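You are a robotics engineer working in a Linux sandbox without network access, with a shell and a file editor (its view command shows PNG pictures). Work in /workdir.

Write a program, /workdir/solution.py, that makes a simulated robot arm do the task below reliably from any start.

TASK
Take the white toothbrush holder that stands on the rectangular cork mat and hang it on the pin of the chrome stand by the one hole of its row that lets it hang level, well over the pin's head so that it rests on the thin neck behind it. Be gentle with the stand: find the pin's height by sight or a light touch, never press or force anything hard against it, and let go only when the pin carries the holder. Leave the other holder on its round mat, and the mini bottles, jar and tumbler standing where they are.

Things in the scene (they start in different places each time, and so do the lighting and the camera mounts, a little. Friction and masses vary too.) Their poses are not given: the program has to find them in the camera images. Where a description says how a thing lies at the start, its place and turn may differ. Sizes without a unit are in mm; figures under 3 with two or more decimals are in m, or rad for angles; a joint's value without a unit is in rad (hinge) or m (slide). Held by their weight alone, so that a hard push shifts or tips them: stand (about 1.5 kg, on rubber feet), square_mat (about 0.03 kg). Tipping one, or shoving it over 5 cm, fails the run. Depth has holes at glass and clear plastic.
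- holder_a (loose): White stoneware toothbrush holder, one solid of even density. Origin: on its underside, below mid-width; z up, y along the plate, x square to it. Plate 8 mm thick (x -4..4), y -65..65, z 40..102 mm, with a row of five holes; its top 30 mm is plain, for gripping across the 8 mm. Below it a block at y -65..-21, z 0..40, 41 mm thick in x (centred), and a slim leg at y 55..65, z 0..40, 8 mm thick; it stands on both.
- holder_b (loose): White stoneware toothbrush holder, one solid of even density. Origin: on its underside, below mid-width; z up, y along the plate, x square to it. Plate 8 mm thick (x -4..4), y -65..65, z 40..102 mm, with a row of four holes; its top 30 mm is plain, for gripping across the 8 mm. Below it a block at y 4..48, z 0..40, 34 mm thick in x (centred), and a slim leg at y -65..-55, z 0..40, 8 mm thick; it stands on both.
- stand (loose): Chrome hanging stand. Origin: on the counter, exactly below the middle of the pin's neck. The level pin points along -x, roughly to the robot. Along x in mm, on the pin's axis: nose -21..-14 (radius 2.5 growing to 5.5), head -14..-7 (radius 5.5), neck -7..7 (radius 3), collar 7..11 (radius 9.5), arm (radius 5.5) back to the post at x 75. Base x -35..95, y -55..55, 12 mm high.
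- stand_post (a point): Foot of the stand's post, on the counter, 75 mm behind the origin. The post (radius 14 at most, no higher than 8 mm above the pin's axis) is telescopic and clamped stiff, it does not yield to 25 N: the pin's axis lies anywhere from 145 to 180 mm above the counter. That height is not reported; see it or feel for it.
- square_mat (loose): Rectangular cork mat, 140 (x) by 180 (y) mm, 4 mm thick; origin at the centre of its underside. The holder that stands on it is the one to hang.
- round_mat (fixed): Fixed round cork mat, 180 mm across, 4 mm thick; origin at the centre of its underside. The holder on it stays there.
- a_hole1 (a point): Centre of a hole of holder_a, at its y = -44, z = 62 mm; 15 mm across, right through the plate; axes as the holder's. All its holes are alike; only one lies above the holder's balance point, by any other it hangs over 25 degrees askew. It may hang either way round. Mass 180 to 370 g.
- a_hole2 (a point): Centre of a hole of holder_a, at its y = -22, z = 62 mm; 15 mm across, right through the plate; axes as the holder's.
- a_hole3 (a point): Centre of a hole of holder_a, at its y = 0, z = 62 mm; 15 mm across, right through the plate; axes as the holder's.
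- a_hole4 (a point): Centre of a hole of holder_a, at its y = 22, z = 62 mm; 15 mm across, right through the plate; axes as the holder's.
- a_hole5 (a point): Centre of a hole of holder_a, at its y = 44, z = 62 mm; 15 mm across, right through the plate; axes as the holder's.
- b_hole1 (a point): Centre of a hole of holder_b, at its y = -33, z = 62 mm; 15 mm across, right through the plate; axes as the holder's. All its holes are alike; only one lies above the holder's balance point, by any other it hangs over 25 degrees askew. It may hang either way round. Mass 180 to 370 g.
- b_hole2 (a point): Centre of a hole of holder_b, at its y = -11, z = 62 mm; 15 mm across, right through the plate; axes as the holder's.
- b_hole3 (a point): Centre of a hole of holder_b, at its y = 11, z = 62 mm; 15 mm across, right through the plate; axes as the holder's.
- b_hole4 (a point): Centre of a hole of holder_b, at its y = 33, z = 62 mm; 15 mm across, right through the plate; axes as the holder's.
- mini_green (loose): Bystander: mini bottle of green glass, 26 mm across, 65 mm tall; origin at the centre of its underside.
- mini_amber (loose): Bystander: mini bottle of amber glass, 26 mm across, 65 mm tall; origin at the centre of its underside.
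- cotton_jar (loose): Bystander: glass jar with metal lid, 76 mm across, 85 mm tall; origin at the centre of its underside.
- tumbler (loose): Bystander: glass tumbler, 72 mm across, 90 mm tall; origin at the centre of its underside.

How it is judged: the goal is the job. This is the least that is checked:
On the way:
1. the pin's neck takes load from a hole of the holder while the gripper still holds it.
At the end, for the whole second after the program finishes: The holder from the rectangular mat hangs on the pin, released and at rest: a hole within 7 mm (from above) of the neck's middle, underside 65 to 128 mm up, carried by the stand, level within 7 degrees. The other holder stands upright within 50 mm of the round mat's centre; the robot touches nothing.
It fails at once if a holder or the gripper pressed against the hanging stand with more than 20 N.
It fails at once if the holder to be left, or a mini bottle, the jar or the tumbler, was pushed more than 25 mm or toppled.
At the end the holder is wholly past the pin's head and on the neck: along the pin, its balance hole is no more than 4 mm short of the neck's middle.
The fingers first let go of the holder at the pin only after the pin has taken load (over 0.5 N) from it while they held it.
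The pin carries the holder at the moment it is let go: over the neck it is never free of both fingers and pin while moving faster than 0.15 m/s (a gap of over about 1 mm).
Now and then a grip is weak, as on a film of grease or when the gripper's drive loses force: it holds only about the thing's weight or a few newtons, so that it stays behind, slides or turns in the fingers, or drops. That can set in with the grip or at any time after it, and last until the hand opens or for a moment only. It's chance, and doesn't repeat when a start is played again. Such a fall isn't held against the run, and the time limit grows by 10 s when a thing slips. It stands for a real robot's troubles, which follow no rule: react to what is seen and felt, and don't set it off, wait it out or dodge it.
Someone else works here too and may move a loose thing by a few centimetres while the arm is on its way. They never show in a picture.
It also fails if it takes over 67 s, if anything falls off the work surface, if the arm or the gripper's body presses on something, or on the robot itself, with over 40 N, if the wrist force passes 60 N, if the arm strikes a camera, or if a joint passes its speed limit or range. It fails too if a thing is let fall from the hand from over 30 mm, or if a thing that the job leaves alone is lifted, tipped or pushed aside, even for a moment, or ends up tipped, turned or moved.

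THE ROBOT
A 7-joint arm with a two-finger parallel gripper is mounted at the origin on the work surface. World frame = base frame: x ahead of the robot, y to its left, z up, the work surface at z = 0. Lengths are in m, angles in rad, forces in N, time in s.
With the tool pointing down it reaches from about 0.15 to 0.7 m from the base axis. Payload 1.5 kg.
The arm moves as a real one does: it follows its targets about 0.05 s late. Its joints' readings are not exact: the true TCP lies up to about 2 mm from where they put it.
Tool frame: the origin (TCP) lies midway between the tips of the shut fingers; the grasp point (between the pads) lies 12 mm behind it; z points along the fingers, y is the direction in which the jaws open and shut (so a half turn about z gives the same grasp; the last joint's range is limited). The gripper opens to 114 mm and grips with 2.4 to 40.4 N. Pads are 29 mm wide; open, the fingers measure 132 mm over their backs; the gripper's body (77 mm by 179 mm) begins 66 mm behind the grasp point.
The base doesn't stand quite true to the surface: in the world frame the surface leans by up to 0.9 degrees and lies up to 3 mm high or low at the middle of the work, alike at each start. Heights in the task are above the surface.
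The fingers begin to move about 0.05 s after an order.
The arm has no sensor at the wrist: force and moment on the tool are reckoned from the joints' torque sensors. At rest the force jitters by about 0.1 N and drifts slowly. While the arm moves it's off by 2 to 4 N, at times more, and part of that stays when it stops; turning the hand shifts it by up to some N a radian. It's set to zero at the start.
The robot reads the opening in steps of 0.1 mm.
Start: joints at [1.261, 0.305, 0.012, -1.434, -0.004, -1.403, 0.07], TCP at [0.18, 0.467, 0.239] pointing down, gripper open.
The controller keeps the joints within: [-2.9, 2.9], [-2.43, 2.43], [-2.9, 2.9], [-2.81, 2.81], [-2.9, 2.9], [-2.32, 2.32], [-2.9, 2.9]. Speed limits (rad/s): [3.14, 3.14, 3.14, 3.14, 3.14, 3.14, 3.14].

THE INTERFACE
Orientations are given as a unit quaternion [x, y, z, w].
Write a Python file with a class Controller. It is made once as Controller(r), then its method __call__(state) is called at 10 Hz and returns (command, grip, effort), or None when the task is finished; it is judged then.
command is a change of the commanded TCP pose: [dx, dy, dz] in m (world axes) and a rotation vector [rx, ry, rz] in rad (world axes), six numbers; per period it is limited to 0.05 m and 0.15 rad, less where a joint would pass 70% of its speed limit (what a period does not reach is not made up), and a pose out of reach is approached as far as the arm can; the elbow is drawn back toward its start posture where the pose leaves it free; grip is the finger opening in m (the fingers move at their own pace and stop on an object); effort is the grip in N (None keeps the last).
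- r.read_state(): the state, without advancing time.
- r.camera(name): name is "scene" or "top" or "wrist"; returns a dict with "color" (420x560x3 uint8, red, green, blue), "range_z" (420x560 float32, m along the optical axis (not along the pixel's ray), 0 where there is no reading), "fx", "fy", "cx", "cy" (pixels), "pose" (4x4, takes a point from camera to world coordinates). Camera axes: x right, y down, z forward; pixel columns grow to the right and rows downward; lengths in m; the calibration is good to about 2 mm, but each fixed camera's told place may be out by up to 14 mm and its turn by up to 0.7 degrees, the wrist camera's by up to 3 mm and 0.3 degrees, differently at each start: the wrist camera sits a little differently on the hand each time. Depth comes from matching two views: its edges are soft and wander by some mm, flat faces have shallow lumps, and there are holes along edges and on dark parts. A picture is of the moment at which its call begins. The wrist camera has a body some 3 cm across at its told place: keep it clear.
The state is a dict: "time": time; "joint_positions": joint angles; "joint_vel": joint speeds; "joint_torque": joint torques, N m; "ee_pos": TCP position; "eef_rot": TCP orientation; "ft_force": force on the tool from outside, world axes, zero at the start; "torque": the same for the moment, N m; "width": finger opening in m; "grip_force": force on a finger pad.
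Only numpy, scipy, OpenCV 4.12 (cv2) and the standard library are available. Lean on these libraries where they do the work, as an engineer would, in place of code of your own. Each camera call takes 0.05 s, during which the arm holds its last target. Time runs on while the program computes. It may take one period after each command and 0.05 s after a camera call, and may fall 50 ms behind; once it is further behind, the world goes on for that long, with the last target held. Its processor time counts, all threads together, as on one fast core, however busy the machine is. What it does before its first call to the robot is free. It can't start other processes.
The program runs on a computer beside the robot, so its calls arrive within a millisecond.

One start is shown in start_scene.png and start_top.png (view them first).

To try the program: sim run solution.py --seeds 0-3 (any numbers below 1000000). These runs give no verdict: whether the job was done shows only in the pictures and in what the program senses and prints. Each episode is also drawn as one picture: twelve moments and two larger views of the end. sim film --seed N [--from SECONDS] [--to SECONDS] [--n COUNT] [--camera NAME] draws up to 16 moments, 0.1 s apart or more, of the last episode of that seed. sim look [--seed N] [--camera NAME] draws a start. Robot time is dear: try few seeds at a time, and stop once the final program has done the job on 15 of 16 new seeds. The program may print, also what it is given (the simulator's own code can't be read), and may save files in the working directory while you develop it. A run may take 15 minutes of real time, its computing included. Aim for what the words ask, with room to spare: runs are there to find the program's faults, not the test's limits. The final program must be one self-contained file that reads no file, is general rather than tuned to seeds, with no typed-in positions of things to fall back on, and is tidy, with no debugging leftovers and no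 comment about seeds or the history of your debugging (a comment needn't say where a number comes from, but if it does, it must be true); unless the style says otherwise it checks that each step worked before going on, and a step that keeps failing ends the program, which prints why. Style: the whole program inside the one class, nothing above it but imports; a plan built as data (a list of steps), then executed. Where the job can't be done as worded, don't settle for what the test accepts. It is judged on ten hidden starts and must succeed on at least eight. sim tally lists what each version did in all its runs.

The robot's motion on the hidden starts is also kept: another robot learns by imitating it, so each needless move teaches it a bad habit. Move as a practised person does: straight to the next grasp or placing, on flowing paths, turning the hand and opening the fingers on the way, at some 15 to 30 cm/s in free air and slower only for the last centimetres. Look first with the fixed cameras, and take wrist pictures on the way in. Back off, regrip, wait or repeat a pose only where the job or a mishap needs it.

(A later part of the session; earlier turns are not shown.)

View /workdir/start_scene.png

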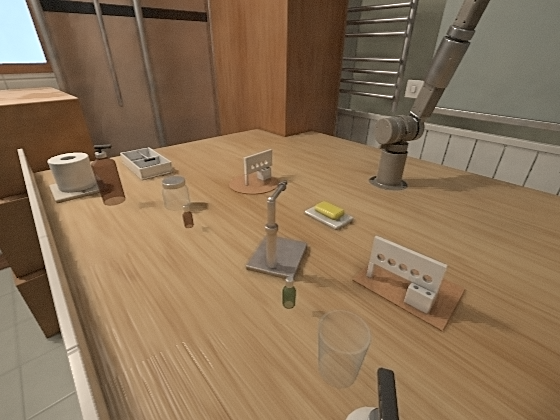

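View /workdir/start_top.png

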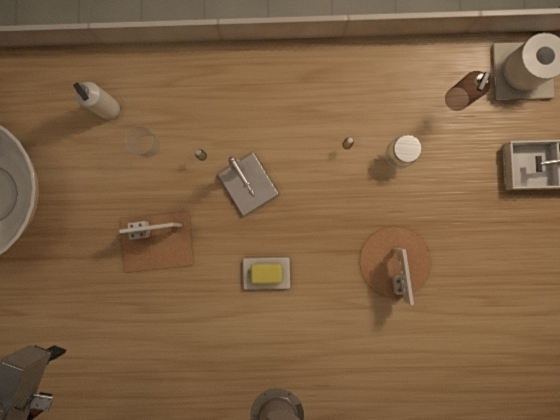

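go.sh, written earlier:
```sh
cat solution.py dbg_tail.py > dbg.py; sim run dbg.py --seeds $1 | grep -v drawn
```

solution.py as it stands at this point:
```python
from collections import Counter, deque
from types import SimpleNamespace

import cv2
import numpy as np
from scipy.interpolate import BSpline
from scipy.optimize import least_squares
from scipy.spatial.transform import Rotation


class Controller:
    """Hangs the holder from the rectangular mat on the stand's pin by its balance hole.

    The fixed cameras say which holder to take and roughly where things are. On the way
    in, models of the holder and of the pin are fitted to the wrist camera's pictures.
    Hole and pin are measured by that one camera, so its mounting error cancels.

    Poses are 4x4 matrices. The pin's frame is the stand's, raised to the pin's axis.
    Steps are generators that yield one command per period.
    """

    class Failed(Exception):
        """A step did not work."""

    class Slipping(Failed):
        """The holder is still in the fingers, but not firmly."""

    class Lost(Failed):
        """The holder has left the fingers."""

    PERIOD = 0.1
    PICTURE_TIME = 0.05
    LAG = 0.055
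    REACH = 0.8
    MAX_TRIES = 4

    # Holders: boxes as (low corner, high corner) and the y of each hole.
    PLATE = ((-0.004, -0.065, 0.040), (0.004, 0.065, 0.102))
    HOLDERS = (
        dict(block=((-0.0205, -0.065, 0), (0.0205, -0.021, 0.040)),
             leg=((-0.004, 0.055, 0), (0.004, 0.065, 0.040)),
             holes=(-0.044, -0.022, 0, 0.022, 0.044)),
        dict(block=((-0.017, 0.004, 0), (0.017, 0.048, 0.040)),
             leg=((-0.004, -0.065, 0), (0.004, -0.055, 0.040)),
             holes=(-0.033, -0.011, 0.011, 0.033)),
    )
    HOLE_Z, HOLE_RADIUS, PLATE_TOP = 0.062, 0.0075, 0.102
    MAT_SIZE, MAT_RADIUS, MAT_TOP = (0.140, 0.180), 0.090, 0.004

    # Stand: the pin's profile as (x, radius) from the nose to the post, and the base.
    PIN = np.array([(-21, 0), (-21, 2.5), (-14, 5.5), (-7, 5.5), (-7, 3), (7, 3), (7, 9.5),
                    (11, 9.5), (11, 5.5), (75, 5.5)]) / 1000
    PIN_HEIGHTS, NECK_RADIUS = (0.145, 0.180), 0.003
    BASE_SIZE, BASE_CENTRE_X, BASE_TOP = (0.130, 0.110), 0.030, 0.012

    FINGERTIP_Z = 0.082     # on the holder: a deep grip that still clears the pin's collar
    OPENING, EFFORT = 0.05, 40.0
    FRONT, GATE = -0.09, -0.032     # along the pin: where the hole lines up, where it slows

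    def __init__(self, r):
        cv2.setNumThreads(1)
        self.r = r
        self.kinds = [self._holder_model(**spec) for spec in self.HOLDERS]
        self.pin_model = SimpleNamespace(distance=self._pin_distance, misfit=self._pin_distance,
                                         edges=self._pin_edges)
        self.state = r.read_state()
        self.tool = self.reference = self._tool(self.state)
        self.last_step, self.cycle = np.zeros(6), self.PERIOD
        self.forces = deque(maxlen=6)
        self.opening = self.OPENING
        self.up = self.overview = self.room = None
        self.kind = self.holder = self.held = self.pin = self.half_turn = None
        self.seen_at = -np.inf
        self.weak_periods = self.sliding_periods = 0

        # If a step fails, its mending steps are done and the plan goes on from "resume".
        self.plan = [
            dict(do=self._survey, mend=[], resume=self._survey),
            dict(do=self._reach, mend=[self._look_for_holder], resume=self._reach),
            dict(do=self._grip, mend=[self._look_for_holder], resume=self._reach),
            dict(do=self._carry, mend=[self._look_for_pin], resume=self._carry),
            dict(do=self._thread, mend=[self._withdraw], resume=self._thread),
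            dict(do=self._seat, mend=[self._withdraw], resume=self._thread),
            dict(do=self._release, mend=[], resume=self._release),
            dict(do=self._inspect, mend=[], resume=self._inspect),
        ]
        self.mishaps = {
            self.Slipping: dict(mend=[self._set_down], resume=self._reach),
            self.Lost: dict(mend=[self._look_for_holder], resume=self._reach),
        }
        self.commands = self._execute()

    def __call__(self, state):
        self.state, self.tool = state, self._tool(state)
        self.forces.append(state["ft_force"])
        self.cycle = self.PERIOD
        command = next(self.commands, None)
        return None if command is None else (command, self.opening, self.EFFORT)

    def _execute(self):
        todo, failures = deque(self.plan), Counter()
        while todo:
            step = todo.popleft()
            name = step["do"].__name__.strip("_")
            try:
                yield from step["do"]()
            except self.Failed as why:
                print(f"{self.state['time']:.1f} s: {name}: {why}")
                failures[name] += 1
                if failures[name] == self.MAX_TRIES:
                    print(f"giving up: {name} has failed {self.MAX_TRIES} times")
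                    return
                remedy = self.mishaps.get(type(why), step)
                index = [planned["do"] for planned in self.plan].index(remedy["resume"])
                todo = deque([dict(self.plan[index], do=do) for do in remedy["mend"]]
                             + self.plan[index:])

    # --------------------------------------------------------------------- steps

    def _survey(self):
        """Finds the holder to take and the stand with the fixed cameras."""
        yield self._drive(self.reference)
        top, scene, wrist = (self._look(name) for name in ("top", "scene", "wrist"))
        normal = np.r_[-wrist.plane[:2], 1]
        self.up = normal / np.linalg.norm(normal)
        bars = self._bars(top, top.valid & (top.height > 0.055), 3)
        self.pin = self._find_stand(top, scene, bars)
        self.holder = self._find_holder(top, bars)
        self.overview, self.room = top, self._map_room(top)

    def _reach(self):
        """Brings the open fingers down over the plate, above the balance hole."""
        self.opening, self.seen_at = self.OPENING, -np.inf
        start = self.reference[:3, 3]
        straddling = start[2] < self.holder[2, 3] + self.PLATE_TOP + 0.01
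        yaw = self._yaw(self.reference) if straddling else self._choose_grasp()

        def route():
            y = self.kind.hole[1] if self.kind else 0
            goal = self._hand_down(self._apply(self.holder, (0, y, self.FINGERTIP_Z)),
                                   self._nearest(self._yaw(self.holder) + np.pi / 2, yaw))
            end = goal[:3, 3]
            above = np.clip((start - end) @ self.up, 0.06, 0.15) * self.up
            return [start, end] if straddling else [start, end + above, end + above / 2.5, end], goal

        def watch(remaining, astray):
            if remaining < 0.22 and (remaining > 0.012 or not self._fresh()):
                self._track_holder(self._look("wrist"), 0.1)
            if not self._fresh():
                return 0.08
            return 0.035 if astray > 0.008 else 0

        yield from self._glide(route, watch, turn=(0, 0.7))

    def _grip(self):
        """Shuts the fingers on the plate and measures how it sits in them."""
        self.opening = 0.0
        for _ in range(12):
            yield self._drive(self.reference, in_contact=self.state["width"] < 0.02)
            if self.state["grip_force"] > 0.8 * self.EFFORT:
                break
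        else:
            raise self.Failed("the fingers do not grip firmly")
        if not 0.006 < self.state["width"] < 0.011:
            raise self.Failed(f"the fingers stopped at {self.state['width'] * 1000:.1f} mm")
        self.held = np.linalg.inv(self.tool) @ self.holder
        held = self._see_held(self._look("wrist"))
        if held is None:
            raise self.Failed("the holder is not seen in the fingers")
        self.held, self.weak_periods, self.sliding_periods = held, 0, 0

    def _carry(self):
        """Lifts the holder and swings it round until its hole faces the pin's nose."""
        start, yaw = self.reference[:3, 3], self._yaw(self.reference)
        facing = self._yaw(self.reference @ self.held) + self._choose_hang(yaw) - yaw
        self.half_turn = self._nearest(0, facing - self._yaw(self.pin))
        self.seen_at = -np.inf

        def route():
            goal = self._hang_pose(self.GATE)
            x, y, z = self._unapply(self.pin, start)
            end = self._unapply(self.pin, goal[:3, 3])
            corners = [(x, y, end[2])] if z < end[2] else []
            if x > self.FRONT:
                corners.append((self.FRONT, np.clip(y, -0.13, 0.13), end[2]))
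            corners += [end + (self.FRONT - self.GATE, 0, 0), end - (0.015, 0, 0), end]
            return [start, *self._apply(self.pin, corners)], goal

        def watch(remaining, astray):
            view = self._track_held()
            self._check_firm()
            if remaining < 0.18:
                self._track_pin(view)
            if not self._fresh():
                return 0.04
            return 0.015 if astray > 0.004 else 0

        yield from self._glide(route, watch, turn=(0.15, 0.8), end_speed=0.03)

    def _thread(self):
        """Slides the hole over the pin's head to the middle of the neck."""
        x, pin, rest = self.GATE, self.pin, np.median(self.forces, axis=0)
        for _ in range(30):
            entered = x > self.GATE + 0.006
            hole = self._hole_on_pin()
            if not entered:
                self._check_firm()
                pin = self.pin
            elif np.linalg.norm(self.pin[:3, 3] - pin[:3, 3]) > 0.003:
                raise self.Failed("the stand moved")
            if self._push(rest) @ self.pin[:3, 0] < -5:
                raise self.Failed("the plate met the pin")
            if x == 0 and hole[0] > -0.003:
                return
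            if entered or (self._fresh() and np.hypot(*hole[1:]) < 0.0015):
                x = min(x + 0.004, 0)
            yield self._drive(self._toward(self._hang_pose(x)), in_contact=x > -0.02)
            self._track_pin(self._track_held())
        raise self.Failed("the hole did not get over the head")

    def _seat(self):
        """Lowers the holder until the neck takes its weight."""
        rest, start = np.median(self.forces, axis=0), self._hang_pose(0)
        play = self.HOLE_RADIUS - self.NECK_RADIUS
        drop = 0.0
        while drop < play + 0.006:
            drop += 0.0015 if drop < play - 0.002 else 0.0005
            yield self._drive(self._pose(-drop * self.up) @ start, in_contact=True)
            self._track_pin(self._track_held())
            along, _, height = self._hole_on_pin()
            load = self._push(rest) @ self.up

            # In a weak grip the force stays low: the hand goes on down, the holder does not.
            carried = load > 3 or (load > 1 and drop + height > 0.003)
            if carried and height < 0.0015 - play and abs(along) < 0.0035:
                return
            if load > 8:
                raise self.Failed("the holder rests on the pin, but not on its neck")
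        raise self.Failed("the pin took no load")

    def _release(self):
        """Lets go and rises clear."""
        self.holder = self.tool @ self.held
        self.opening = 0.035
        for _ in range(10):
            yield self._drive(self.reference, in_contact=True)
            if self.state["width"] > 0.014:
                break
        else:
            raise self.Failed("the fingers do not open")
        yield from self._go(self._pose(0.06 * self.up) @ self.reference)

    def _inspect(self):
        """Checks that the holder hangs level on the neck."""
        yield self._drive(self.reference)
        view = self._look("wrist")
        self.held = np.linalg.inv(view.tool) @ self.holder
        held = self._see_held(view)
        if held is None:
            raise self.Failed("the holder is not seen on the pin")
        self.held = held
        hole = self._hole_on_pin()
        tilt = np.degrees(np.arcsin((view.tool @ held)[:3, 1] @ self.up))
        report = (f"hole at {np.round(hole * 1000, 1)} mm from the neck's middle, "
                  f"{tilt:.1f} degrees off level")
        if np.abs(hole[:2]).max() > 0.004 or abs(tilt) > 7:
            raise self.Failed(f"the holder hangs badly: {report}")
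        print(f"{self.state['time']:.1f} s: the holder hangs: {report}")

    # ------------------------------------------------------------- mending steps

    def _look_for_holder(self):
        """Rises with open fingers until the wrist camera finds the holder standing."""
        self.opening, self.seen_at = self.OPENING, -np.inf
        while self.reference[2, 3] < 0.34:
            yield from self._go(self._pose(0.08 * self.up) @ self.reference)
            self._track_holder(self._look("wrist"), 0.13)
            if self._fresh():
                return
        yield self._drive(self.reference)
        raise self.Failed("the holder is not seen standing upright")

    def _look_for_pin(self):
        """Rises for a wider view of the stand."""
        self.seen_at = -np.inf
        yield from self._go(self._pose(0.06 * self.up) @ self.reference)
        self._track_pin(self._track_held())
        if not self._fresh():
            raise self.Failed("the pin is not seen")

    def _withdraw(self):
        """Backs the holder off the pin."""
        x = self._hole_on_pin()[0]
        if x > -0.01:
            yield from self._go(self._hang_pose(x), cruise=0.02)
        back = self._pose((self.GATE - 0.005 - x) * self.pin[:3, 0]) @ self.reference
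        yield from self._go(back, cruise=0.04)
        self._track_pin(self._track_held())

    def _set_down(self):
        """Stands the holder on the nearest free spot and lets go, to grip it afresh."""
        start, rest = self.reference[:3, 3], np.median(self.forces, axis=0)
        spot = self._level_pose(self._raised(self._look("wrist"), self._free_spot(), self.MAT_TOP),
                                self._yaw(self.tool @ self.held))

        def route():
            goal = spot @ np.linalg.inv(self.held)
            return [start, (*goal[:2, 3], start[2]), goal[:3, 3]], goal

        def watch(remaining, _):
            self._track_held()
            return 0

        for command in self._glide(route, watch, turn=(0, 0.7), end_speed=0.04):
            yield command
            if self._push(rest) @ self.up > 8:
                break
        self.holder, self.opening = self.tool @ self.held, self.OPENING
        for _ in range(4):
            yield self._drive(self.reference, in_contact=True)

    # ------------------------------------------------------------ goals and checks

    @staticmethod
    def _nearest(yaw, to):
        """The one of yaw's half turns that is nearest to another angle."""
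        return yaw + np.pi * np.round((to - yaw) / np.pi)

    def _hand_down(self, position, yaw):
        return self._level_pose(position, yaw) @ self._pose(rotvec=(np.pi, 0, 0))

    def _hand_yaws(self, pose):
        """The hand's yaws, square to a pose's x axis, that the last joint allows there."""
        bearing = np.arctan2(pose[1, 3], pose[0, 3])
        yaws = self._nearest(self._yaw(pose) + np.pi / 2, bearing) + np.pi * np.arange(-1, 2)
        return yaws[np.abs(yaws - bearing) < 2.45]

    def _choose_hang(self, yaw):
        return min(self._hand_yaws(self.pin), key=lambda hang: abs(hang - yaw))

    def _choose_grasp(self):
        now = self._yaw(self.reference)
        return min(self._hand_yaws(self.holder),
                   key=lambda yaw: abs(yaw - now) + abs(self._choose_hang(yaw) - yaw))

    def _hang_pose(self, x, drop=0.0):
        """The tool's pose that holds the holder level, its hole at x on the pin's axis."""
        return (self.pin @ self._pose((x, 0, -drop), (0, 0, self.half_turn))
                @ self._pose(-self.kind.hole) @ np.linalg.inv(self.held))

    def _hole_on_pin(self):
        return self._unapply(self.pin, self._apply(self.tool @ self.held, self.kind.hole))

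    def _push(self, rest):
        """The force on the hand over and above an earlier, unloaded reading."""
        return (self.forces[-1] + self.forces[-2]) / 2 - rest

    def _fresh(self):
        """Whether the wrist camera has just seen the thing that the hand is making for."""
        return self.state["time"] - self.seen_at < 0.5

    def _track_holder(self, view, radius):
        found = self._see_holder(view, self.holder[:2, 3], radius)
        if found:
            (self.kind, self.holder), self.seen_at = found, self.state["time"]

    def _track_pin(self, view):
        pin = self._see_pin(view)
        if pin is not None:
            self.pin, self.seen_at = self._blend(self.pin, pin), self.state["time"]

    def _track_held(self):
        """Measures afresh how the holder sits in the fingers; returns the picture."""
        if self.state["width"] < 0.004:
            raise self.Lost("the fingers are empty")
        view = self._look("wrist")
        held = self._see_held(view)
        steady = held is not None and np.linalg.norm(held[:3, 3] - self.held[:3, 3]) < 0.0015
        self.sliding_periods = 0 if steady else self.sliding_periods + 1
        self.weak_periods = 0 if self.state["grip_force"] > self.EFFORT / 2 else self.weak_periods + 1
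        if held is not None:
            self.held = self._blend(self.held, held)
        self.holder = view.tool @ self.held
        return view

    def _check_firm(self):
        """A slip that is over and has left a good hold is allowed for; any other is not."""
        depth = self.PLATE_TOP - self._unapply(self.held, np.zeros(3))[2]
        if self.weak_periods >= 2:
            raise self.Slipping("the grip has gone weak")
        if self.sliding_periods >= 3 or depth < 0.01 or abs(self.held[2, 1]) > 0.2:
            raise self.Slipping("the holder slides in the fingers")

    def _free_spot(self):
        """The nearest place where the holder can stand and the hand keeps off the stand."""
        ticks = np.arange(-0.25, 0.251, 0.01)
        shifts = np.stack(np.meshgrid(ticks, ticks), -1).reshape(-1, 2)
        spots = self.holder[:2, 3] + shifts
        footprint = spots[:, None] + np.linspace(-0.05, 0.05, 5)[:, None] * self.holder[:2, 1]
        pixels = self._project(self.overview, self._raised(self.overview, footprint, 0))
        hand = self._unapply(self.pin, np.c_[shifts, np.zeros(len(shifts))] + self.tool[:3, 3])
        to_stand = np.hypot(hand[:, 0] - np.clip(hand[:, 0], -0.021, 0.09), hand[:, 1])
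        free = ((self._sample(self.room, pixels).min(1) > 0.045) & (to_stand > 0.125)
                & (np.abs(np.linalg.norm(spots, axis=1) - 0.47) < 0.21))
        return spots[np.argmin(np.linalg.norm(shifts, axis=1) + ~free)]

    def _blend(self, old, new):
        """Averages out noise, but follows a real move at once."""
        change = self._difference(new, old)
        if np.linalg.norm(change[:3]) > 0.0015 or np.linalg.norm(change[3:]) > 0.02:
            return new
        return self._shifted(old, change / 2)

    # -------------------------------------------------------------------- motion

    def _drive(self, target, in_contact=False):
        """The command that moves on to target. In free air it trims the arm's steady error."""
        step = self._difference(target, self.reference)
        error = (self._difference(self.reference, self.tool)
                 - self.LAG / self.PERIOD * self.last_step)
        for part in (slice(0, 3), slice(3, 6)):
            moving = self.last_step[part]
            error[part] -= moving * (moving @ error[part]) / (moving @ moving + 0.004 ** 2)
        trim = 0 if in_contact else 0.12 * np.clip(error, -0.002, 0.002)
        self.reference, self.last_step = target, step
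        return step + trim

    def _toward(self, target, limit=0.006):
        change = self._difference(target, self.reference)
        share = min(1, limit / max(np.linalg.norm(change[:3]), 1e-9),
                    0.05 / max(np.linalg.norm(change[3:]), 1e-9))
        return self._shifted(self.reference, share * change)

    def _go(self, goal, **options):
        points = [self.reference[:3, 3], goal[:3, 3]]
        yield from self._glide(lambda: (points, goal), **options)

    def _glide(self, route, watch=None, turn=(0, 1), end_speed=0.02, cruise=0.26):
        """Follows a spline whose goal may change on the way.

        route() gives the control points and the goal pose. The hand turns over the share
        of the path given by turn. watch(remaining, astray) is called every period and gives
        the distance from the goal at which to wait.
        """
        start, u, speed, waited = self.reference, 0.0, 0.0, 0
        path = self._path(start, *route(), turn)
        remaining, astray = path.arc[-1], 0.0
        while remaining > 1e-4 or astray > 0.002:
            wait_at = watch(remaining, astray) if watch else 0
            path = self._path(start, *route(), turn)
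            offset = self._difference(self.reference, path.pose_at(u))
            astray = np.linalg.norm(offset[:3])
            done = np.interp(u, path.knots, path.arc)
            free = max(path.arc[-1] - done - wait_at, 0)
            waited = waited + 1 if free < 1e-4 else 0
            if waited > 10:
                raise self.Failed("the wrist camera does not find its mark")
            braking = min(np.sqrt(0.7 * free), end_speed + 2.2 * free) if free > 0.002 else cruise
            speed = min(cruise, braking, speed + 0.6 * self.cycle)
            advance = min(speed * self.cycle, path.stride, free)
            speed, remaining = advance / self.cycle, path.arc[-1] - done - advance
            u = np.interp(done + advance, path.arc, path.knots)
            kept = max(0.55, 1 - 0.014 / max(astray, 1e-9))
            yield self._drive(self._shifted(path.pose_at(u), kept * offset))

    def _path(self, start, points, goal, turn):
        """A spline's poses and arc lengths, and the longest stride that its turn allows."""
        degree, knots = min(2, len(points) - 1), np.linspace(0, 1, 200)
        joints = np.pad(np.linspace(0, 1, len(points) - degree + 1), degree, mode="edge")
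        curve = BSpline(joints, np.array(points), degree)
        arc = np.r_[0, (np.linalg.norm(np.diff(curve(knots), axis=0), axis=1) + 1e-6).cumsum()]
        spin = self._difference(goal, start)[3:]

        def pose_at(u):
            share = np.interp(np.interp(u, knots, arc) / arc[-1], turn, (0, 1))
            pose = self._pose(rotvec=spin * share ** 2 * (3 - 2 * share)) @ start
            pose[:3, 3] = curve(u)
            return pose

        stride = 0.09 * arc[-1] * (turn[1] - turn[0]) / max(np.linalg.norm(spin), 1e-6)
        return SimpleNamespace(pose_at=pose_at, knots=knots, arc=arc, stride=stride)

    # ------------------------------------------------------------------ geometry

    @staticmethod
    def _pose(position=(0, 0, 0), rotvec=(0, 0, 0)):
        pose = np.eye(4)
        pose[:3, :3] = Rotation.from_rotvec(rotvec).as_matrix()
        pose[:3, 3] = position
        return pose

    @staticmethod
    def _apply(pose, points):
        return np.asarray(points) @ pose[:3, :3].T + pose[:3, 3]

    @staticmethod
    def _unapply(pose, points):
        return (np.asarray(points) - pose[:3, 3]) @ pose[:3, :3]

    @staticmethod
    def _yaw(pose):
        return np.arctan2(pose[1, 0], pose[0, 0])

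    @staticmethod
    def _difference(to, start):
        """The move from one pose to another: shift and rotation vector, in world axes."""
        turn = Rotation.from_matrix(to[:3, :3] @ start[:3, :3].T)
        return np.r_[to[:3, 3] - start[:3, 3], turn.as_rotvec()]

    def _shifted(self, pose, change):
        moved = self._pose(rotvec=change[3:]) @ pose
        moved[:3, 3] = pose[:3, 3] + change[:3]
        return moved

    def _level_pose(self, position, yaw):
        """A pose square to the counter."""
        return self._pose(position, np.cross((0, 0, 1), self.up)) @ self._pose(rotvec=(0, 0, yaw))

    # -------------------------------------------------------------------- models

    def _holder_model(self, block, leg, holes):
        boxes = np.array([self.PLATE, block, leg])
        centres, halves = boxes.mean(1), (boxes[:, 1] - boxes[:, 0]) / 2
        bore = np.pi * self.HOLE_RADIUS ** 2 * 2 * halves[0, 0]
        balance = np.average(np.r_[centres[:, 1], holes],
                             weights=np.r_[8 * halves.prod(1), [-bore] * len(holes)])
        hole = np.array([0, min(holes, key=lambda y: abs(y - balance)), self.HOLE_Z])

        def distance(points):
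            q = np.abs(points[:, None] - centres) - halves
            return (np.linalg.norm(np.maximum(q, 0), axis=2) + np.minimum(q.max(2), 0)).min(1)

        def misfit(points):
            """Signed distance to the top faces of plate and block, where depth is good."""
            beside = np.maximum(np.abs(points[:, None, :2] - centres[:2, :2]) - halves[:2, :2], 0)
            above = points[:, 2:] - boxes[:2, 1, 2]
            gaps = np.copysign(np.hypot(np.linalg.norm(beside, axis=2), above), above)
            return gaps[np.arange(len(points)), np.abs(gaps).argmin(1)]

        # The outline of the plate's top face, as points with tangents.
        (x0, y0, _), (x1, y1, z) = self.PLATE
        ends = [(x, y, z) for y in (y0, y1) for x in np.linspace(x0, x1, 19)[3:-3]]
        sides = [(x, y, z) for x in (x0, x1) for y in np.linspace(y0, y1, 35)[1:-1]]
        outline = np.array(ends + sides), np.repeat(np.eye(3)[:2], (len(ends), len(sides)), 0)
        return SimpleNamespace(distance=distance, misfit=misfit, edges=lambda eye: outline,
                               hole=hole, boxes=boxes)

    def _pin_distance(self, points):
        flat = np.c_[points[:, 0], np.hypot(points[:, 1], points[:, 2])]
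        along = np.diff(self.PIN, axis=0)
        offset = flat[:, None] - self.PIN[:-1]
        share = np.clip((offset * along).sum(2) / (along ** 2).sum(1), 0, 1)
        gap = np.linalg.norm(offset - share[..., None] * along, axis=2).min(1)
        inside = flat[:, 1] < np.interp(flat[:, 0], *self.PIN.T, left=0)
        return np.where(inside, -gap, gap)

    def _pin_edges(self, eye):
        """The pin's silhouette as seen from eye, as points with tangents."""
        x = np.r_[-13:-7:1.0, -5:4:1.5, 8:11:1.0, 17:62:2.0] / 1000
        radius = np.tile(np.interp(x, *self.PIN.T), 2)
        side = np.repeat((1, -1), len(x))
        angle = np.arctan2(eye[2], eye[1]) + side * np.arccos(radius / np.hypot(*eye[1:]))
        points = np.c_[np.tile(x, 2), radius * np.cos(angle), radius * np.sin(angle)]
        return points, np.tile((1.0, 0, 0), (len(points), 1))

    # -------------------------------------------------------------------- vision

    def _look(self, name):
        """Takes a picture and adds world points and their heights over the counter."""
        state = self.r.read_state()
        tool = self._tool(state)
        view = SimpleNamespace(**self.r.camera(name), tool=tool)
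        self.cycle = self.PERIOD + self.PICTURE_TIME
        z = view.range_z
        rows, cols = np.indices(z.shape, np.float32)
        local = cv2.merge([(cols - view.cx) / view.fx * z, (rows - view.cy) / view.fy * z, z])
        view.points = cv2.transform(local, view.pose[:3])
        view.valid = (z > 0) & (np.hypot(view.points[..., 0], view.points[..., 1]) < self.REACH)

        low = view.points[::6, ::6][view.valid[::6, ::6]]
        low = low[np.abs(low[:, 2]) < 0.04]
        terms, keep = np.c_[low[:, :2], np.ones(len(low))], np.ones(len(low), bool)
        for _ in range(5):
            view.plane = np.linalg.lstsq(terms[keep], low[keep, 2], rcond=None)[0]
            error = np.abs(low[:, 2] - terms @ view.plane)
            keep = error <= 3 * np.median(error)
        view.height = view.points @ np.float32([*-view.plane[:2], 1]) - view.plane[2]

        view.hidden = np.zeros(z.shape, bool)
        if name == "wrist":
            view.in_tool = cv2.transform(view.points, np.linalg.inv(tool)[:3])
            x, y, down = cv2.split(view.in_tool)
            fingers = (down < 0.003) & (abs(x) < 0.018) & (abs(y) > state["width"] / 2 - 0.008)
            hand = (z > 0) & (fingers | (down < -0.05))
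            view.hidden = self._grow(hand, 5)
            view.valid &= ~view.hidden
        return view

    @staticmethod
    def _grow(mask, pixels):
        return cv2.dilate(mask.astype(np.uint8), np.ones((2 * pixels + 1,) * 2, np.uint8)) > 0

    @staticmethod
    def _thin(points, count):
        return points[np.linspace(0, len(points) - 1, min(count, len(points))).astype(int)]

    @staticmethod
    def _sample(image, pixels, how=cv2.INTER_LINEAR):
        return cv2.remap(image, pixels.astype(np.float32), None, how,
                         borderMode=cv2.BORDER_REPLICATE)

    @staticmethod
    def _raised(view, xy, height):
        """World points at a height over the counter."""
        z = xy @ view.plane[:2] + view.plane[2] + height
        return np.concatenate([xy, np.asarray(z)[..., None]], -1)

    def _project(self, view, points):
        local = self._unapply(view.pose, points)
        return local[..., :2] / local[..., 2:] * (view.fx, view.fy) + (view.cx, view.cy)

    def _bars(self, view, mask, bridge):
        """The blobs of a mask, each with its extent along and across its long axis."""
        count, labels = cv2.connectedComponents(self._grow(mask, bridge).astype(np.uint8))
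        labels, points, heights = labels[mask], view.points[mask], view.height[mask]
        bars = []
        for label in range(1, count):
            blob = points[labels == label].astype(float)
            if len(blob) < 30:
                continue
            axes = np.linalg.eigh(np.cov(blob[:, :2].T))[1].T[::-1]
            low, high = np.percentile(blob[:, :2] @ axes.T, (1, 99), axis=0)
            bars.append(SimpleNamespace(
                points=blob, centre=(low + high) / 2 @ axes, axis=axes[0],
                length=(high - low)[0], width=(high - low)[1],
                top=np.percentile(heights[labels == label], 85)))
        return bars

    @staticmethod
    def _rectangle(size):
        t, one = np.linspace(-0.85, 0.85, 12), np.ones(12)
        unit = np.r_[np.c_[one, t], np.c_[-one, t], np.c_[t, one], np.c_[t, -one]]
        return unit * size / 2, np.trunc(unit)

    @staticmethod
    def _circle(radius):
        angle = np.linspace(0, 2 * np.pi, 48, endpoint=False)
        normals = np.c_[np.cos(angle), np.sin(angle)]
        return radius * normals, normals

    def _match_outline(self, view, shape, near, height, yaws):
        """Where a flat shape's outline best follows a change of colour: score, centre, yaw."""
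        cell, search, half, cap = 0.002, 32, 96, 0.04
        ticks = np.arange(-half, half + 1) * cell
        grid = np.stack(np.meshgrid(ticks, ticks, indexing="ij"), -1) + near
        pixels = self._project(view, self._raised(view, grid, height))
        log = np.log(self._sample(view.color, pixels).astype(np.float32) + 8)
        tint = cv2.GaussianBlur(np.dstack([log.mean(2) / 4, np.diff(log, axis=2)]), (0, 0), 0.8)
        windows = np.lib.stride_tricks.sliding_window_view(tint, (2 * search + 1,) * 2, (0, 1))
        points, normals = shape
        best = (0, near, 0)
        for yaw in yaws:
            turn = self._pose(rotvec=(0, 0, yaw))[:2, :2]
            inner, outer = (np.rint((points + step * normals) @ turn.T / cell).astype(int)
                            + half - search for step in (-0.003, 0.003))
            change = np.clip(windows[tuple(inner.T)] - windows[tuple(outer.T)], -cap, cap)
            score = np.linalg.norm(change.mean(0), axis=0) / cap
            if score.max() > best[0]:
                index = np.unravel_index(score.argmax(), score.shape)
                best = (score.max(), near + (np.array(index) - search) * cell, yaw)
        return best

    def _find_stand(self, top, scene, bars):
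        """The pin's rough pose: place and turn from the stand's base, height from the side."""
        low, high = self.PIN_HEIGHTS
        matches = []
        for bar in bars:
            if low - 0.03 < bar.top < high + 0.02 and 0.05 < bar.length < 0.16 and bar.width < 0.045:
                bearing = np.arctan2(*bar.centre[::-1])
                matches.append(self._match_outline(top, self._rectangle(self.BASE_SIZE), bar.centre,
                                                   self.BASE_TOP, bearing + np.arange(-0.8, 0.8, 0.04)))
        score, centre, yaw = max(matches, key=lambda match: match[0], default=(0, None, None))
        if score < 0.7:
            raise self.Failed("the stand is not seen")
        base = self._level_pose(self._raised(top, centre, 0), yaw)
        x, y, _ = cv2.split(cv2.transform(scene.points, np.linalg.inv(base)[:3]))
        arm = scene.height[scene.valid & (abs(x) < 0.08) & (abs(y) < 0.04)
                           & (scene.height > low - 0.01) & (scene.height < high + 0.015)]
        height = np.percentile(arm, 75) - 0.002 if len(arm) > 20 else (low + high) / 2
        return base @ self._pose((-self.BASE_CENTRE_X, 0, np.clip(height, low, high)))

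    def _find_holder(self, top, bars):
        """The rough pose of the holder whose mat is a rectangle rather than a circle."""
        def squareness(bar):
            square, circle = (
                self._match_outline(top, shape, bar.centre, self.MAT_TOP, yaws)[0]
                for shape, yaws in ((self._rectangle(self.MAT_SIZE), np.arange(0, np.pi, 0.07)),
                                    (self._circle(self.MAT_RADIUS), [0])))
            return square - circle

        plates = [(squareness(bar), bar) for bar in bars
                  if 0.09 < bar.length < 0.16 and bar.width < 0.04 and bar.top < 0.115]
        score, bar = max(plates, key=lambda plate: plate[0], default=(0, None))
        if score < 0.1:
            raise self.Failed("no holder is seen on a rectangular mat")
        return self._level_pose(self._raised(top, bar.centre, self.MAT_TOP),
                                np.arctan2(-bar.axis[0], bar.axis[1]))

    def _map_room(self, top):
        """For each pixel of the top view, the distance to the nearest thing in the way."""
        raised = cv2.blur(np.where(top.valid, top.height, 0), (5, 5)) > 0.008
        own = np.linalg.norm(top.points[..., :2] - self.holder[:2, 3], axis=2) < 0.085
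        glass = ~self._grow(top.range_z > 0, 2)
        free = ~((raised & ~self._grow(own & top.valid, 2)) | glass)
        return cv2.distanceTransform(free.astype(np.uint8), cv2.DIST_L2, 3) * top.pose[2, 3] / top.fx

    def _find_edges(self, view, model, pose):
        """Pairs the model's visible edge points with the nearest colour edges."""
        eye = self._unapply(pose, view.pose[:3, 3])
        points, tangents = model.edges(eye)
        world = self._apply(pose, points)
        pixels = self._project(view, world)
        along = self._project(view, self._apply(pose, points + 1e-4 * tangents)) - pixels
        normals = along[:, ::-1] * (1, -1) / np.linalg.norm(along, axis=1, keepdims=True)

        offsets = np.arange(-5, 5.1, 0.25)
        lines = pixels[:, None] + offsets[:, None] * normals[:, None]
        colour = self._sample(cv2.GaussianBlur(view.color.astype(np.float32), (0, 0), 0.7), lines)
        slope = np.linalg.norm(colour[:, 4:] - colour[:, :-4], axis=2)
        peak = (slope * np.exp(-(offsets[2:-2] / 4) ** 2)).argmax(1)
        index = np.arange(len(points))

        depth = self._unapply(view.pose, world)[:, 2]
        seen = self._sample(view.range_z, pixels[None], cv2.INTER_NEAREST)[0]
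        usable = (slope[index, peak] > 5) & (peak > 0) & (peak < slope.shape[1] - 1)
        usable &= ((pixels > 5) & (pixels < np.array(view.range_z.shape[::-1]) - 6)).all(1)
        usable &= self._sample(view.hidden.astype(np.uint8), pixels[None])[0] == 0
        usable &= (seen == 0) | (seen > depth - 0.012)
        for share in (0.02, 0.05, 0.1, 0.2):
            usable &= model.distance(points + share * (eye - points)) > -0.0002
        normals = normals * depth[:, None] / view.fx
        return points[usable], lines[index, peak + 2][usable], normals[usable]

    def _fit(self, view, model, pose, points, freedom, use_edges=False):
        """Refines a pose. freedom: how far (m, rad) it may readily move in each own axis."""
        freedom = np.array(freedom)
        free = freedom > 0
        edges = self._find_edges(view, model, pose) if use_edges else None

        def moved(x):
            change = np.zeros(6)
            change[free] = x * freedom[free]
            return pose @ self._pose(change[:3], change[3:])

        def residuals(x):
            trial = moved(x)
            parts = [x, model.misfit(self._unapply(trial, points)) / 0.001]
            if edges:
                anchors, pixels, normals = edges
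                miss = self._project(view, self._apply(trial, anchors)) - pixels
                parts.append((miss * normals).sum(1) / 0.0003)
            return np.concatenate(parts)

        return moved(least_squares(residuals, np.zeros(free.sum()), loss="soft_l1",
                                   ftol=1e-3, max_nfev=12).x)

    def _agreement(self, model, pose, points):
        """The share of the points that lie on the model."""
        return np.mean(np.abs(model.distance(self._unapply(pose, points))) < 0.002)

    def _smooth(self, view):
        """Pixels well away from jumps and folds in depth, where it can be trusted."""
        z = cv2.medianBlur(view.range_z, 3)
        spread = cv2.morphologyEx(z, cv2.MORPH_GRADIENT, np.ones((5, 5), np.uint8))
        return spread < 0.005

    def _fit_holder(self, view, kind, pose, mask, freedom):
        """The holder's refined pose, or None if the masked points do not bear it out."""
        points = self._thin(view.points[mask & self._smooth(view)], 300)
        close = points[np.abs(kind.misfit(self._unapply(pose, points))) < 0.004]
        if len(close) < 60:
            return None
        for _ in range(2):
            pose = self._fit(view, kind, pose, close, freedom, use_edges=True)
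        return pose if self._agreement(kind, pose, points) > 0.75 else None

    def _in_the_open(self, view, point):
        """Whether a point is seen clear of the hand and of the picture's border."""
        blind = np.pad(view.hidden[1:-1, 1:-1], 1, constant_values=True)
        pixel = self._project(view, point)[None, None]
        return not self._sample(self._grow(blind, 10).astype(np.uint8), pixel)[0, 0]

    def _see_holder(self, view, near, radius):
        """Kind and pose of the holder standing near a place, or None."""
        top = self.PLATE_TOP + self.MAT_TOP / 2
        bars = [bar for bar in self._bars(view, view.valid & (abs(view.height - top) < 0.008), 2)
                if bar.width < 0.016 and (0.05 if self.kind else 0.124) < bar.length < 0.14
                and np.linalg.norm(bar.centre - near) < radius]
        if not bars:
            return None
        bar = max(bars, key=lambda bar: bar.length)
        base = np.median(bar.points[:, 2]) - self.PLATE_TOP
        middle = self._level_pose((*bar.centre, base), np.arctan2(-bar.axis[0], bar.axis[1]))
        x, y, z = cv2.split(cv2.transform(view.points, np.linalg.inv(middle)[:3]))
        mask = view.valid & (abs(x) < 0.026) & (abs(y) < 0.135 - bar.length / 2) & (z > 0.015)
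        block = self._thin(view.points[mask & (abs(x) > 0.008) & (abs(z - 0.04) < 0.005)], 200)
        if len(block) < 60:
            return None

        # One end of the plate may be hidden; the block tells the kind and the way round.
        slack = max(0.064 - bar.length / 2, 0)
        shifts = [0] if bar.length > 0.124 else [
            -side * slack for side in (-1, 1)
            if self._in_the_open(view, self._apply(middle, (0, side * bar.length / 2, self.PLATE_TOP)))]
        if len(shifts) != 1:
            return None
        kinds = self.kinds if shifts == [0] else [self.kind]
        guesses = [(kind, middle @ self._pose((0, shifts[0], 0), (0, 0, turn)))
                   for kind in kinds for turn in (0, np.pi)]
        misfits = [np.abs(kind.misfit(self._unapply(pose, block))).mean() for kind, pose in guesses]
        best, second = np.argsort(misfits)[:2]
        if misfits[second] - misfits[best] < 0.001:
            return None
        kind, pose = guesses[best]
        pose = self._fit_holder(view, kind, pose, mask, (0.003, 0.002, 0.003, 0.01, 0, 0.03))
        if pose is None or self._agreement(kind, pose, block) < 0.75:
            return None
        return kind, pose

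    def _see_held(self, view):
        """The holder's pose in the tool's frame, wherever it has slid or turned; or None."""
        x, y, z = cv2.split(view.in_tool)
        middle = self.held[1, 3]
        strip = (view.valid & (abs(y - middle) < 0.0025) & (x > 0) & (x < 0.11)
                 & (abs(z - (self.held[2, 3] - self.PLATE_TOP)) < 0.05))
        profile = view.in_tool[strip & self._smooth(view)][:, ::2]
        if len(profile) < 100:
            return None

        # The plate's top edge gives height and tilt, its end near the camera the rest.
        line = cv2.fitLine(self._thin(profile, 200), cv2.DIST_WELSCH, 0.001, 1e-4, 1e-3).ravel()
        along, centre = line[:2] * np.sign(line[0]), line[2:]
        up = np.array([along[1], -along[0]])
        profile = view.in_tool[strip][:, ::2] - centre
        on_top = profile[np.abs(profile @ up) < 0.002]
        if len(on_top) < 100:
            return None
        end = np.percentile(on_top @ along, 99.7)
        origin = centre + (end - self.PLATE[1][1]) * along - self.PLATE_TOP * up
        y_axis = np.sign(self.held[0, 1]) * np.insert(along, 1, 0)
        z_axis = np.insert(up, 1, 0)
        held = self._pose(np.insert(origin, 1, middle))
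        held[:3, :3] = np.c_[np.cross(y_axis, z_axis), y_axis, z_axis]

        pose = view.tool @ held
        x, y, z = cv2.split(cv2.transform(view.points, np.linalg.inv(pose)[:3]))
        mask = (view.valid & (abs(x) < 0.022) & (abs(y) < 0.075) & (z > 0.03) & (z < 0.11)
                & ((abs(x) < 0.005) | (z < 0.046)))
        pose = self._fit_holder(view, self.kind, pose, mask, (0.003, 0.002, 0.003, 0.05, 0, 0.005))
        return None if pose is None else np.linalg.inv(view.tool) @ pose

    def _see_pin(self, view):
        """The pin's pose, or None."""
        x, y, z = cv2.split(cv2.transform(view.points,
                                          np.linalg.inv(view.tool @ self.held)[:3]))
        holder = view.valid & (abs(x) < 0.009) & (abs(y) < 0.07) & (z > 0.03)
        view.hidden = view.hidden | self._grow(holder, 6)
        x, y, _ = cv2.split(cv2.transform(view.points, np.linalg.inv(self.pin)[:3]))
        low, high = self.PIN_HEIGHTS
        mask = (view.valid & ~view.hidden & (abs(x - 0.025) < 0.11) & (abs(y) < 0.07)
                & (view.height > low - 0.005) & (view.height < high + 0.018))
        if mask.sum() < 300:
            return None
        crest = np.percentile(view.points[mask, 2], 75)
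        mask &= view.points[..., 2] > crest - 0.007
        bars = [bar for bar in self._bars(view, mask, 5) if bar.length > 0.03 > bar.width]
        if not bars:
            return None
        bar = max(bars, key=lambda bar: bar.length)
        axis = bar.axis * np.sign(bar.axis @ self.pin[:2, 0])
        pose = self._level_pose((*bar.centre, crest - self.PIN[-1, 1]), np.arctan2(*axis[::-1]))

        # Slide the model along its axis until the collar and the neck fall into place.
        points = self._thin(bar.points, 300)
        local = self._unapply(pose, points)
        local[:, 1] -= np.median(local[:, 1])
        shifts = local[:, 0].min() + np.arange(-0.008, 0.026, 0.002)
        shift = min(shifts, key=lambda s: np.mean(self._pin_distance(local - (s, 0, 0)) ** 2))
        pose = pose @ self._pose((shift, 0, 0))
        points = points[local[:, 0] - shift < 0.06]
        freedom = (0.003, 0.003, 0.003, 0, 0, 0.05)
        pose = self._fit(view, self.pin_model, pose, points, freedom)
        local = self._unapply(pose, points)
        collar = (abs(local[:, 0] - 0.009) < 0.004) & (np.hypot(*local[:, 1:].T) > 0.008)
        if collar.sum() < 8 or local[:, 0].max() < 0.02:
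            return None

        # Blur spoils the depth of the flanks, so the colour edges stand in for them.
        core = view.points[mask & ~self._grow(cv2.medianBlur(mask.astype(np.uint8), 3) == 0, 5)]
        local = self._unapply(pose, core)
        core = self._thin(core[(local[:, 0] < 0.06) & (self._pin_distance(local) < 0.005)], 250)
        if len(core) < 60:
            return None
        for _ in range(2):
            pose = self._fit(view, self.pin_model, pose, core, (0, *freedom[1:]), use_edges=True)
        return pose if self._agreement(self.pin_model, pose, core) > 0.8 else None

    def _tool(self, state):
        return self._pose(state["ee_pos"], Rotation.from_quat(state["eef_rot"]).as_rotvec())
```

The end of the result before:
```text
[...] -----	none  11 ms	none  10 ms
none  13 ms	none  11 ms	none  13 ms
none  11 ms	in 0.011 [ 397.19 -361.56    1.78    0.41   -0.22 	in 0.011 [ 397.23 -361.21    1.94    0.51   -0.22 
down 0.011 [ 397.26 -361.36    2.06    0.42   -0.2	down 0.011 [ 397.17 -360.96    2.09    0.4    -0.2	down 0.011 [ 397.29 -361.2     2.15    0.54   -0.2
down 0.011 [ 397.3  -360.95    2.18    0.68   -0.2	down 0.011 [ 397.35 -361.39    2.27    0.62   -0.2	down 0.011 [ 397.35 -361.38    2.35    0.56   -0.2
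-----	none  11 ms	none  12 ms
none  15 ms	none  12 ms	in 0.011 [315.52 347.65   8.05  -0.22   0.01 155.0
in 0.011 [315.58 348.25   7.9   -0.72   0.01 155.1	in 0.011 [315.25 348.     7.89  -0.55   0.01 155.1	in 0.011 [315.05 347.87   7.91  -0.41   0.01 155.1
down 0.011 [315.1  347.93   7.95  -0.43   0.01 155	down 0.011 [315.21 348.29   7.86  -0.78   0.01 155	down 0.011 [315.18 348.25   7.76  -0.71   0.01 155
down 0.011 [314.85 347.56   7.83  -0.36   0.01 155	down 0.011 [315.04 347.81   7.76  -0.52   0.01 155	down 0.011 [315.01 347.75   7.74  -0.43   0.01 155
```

```bash
cd /workdir; python3 - <<'E'
s=open('solution.py').read()
a="        steady = held is not None and np.linalg.norm(held[:3, 3] - self.held[:3, 3]) < 0.0015\n"
assert a in s
s=s.replace(a,'''        steady = held is not None and np.linalg.norm(
            self._apply(held, self.kind.hole) - self._apply(self.held, self.kind.hole)) < 0.0012
''')
open('solution.py','w').write(s)
E
sh go.sh 4-9
```

```text
seed 4: stopped at 15.63 s: the program stopped with an error, or used up its computing time (15.63 s, 0.13 s of it while the program computed)
  peaks (forces smoothed over 0.04 s; joint_speed as a share of its limit): {'wrist_N': 11.79, 'joint_speed': 0.42}
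  printed:
    Traceback (most recent call last):
      File "/workdir/dbg.py", line 929, in __call__
        f='/workdir/data/r_%d.pkl'%(s.t0//1000%10**11);print(f);pickle.dump((s.log,s.pics),open(f,'wb'))
                                                                ~~~~~~~~~~~^^^^^^^^^^^^^^^^^^^^^^^^^^^^^
    OSError: [Errno 27] File too large
    9.9 s: carry: the wrist camera does not find its mark
    15.6 s: the holder hangs: hole at [ 0.   0.9 -4.4] mm from the neck's middle, 0.8 degrees off level
    /workdir/data/r_20098751382.pkl
seed 5: stopped at 11.87 s: the program stopped with an error, or used up its computing time (11.87 s, 0.17 s of it while the program computed)
  peaks (forces smoothed over 0.04 s; joint_speed as a share of its limit): {'wrist_N': 9.21, 'joint_speed': 0.49}
  printed:
    Traceback (most recent call last):
      File "/workdir/dbg.py", line 929, in __call__
        f='/workdir/data/r_%d.pkl'%(s.t0//1000%10**11);print(f);pickle.dump((s.log,s.pics),open(f,'wb'))
                                                                ~~~~~~~~~~~^^^^^^^^^^^^^^^^^^^^^^^^^^^^^
    OSError: [Errno 27] File too large
    11.8 s: the holder hangs: hole at [ 1.   0.6 -4.6] mm from the neck's middle, -1.2 degrees off level
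    /workdir/data/r_20098787796.pkl
seed 6: stopped at 9.36 s: the program stopped with an error, or used up its computing time (9.36 s, 0.16 s of it while the program computed)
  peaks (forces smoothed over 0.04 s; joint_speed as a share of its limit): {'wrist_N': 9.18, 'joint_speed': 0.51}
  printed:
    Traceback (most recent call last):
      File "/workdir/dbg.py", line 929, in __call__
        f='/workdir/data/r_%d.pkl'%(s.t0//1000%10**11);print(f);pickle.dump((s.log,s.pics),open(f,'wb'))
                                                                ~~~~~~~~~~~^^^^^^^^^^^^^^^^^^^^^^^^^^^^^
    OSError: [Errno 27] File too large
    9.3 s: the holder hangs: hole at [ 0.9  0.3 -4.6] mm from the neck's middle, -1.4 degrees off level
    /workdir/data/r_20099013416.pkl
seed 7: stopped at 11.22 s: the program stopped with an error, or used up its computing time (11.22 s, 0.12 s of it while the program computed)
  peaks (forces smoothed over 0.04 s; joint_speed as a share of its limit): {'wrist_N': 8.57, 'joint_speed': 0.56}
  printed:
    Traceback (most recent call last):
      File "/workdir/dbg.py", line 929, in __call__
        f='/workdir/data/r_%d.pkl'%(s.t0//1000%10**11);print(f);pickle.dump((s.log,s.pics),open(f,'wb'))
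                                                                ~~~~~~~~~~~^^^^^^^^^^^^^^^^^^^^^^^^^^^^^
    OSError: [Errno 27] File too large
    11.2 s: the holder hangs: hole at [ 0.4  1.  -4.7] mm from the neck's middle, 0.6 degrees off level
    /workdir/data/r_20098910767.pkl
seed 8: stopped at 8.95 s: the program stopped with an error, or used up its computing time (8.95 s, 0.15 s of it while the program computed)
  peaks (forces smoothed over 0.04 s; joint_speed as a share of its limit): {'wrist_N': 8.03, 'joint_speed': 0.84}
  printed:
    Traceback (most recent call last):
      File "/workdir/dbg.py", line 929, in __call__
        f='/workdir/data/r_%d.pkl'%(s.t0//1000%10**11);print(f);pickle.dump((s.log,s.pics),open(f,'wb'))
                                                                ~~~~~~~~~~~^^^^^^^^^^^^^^^^^^^^^^^^^^^^^
    OSError: [Errno 27] File too large
    8.9 s: the holder hangs: hole at [ 0.8 -1.3 -4.7] mm from the neck's middle, -0.8 degrees off level
    /workdir/data/r_20132808399.pkl
seed 9: stopped at 9.92 s: the program stopped with an error, or used up its computing time (9.92 s, 0.12 s of it while the program computed)
  peaks (forces smoothed over 0.04 s; joint_speed as a share of its limit): {'wrist_N': 9.82, 'joint_speed': 0.69}; upsets: ['stand was moved 22 mm at 4.9 s']
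  printed:
    Traceback (most recent call last):
      File "/workdir/dbg.py", line 929, in __call__
        f='/workdir/data/r_%d.pkl'%(s.t0//1000%10**11);print(f);pickle.dump((s.log,s.pics),open(f,'wb'))
                                                                ~~~~~~~~~~~^^^^^^^^^^^^^^^^^^^^^^^^^^^^^
    OSError: [Errno 27] File too large
    9.9 s: the holder hangs: hole at [ 0.2  0.2 -4.5] mm from the neck's middle, 1.2 degrees off level
    /workdir/data/r_20134401700.pkl
6 run
```

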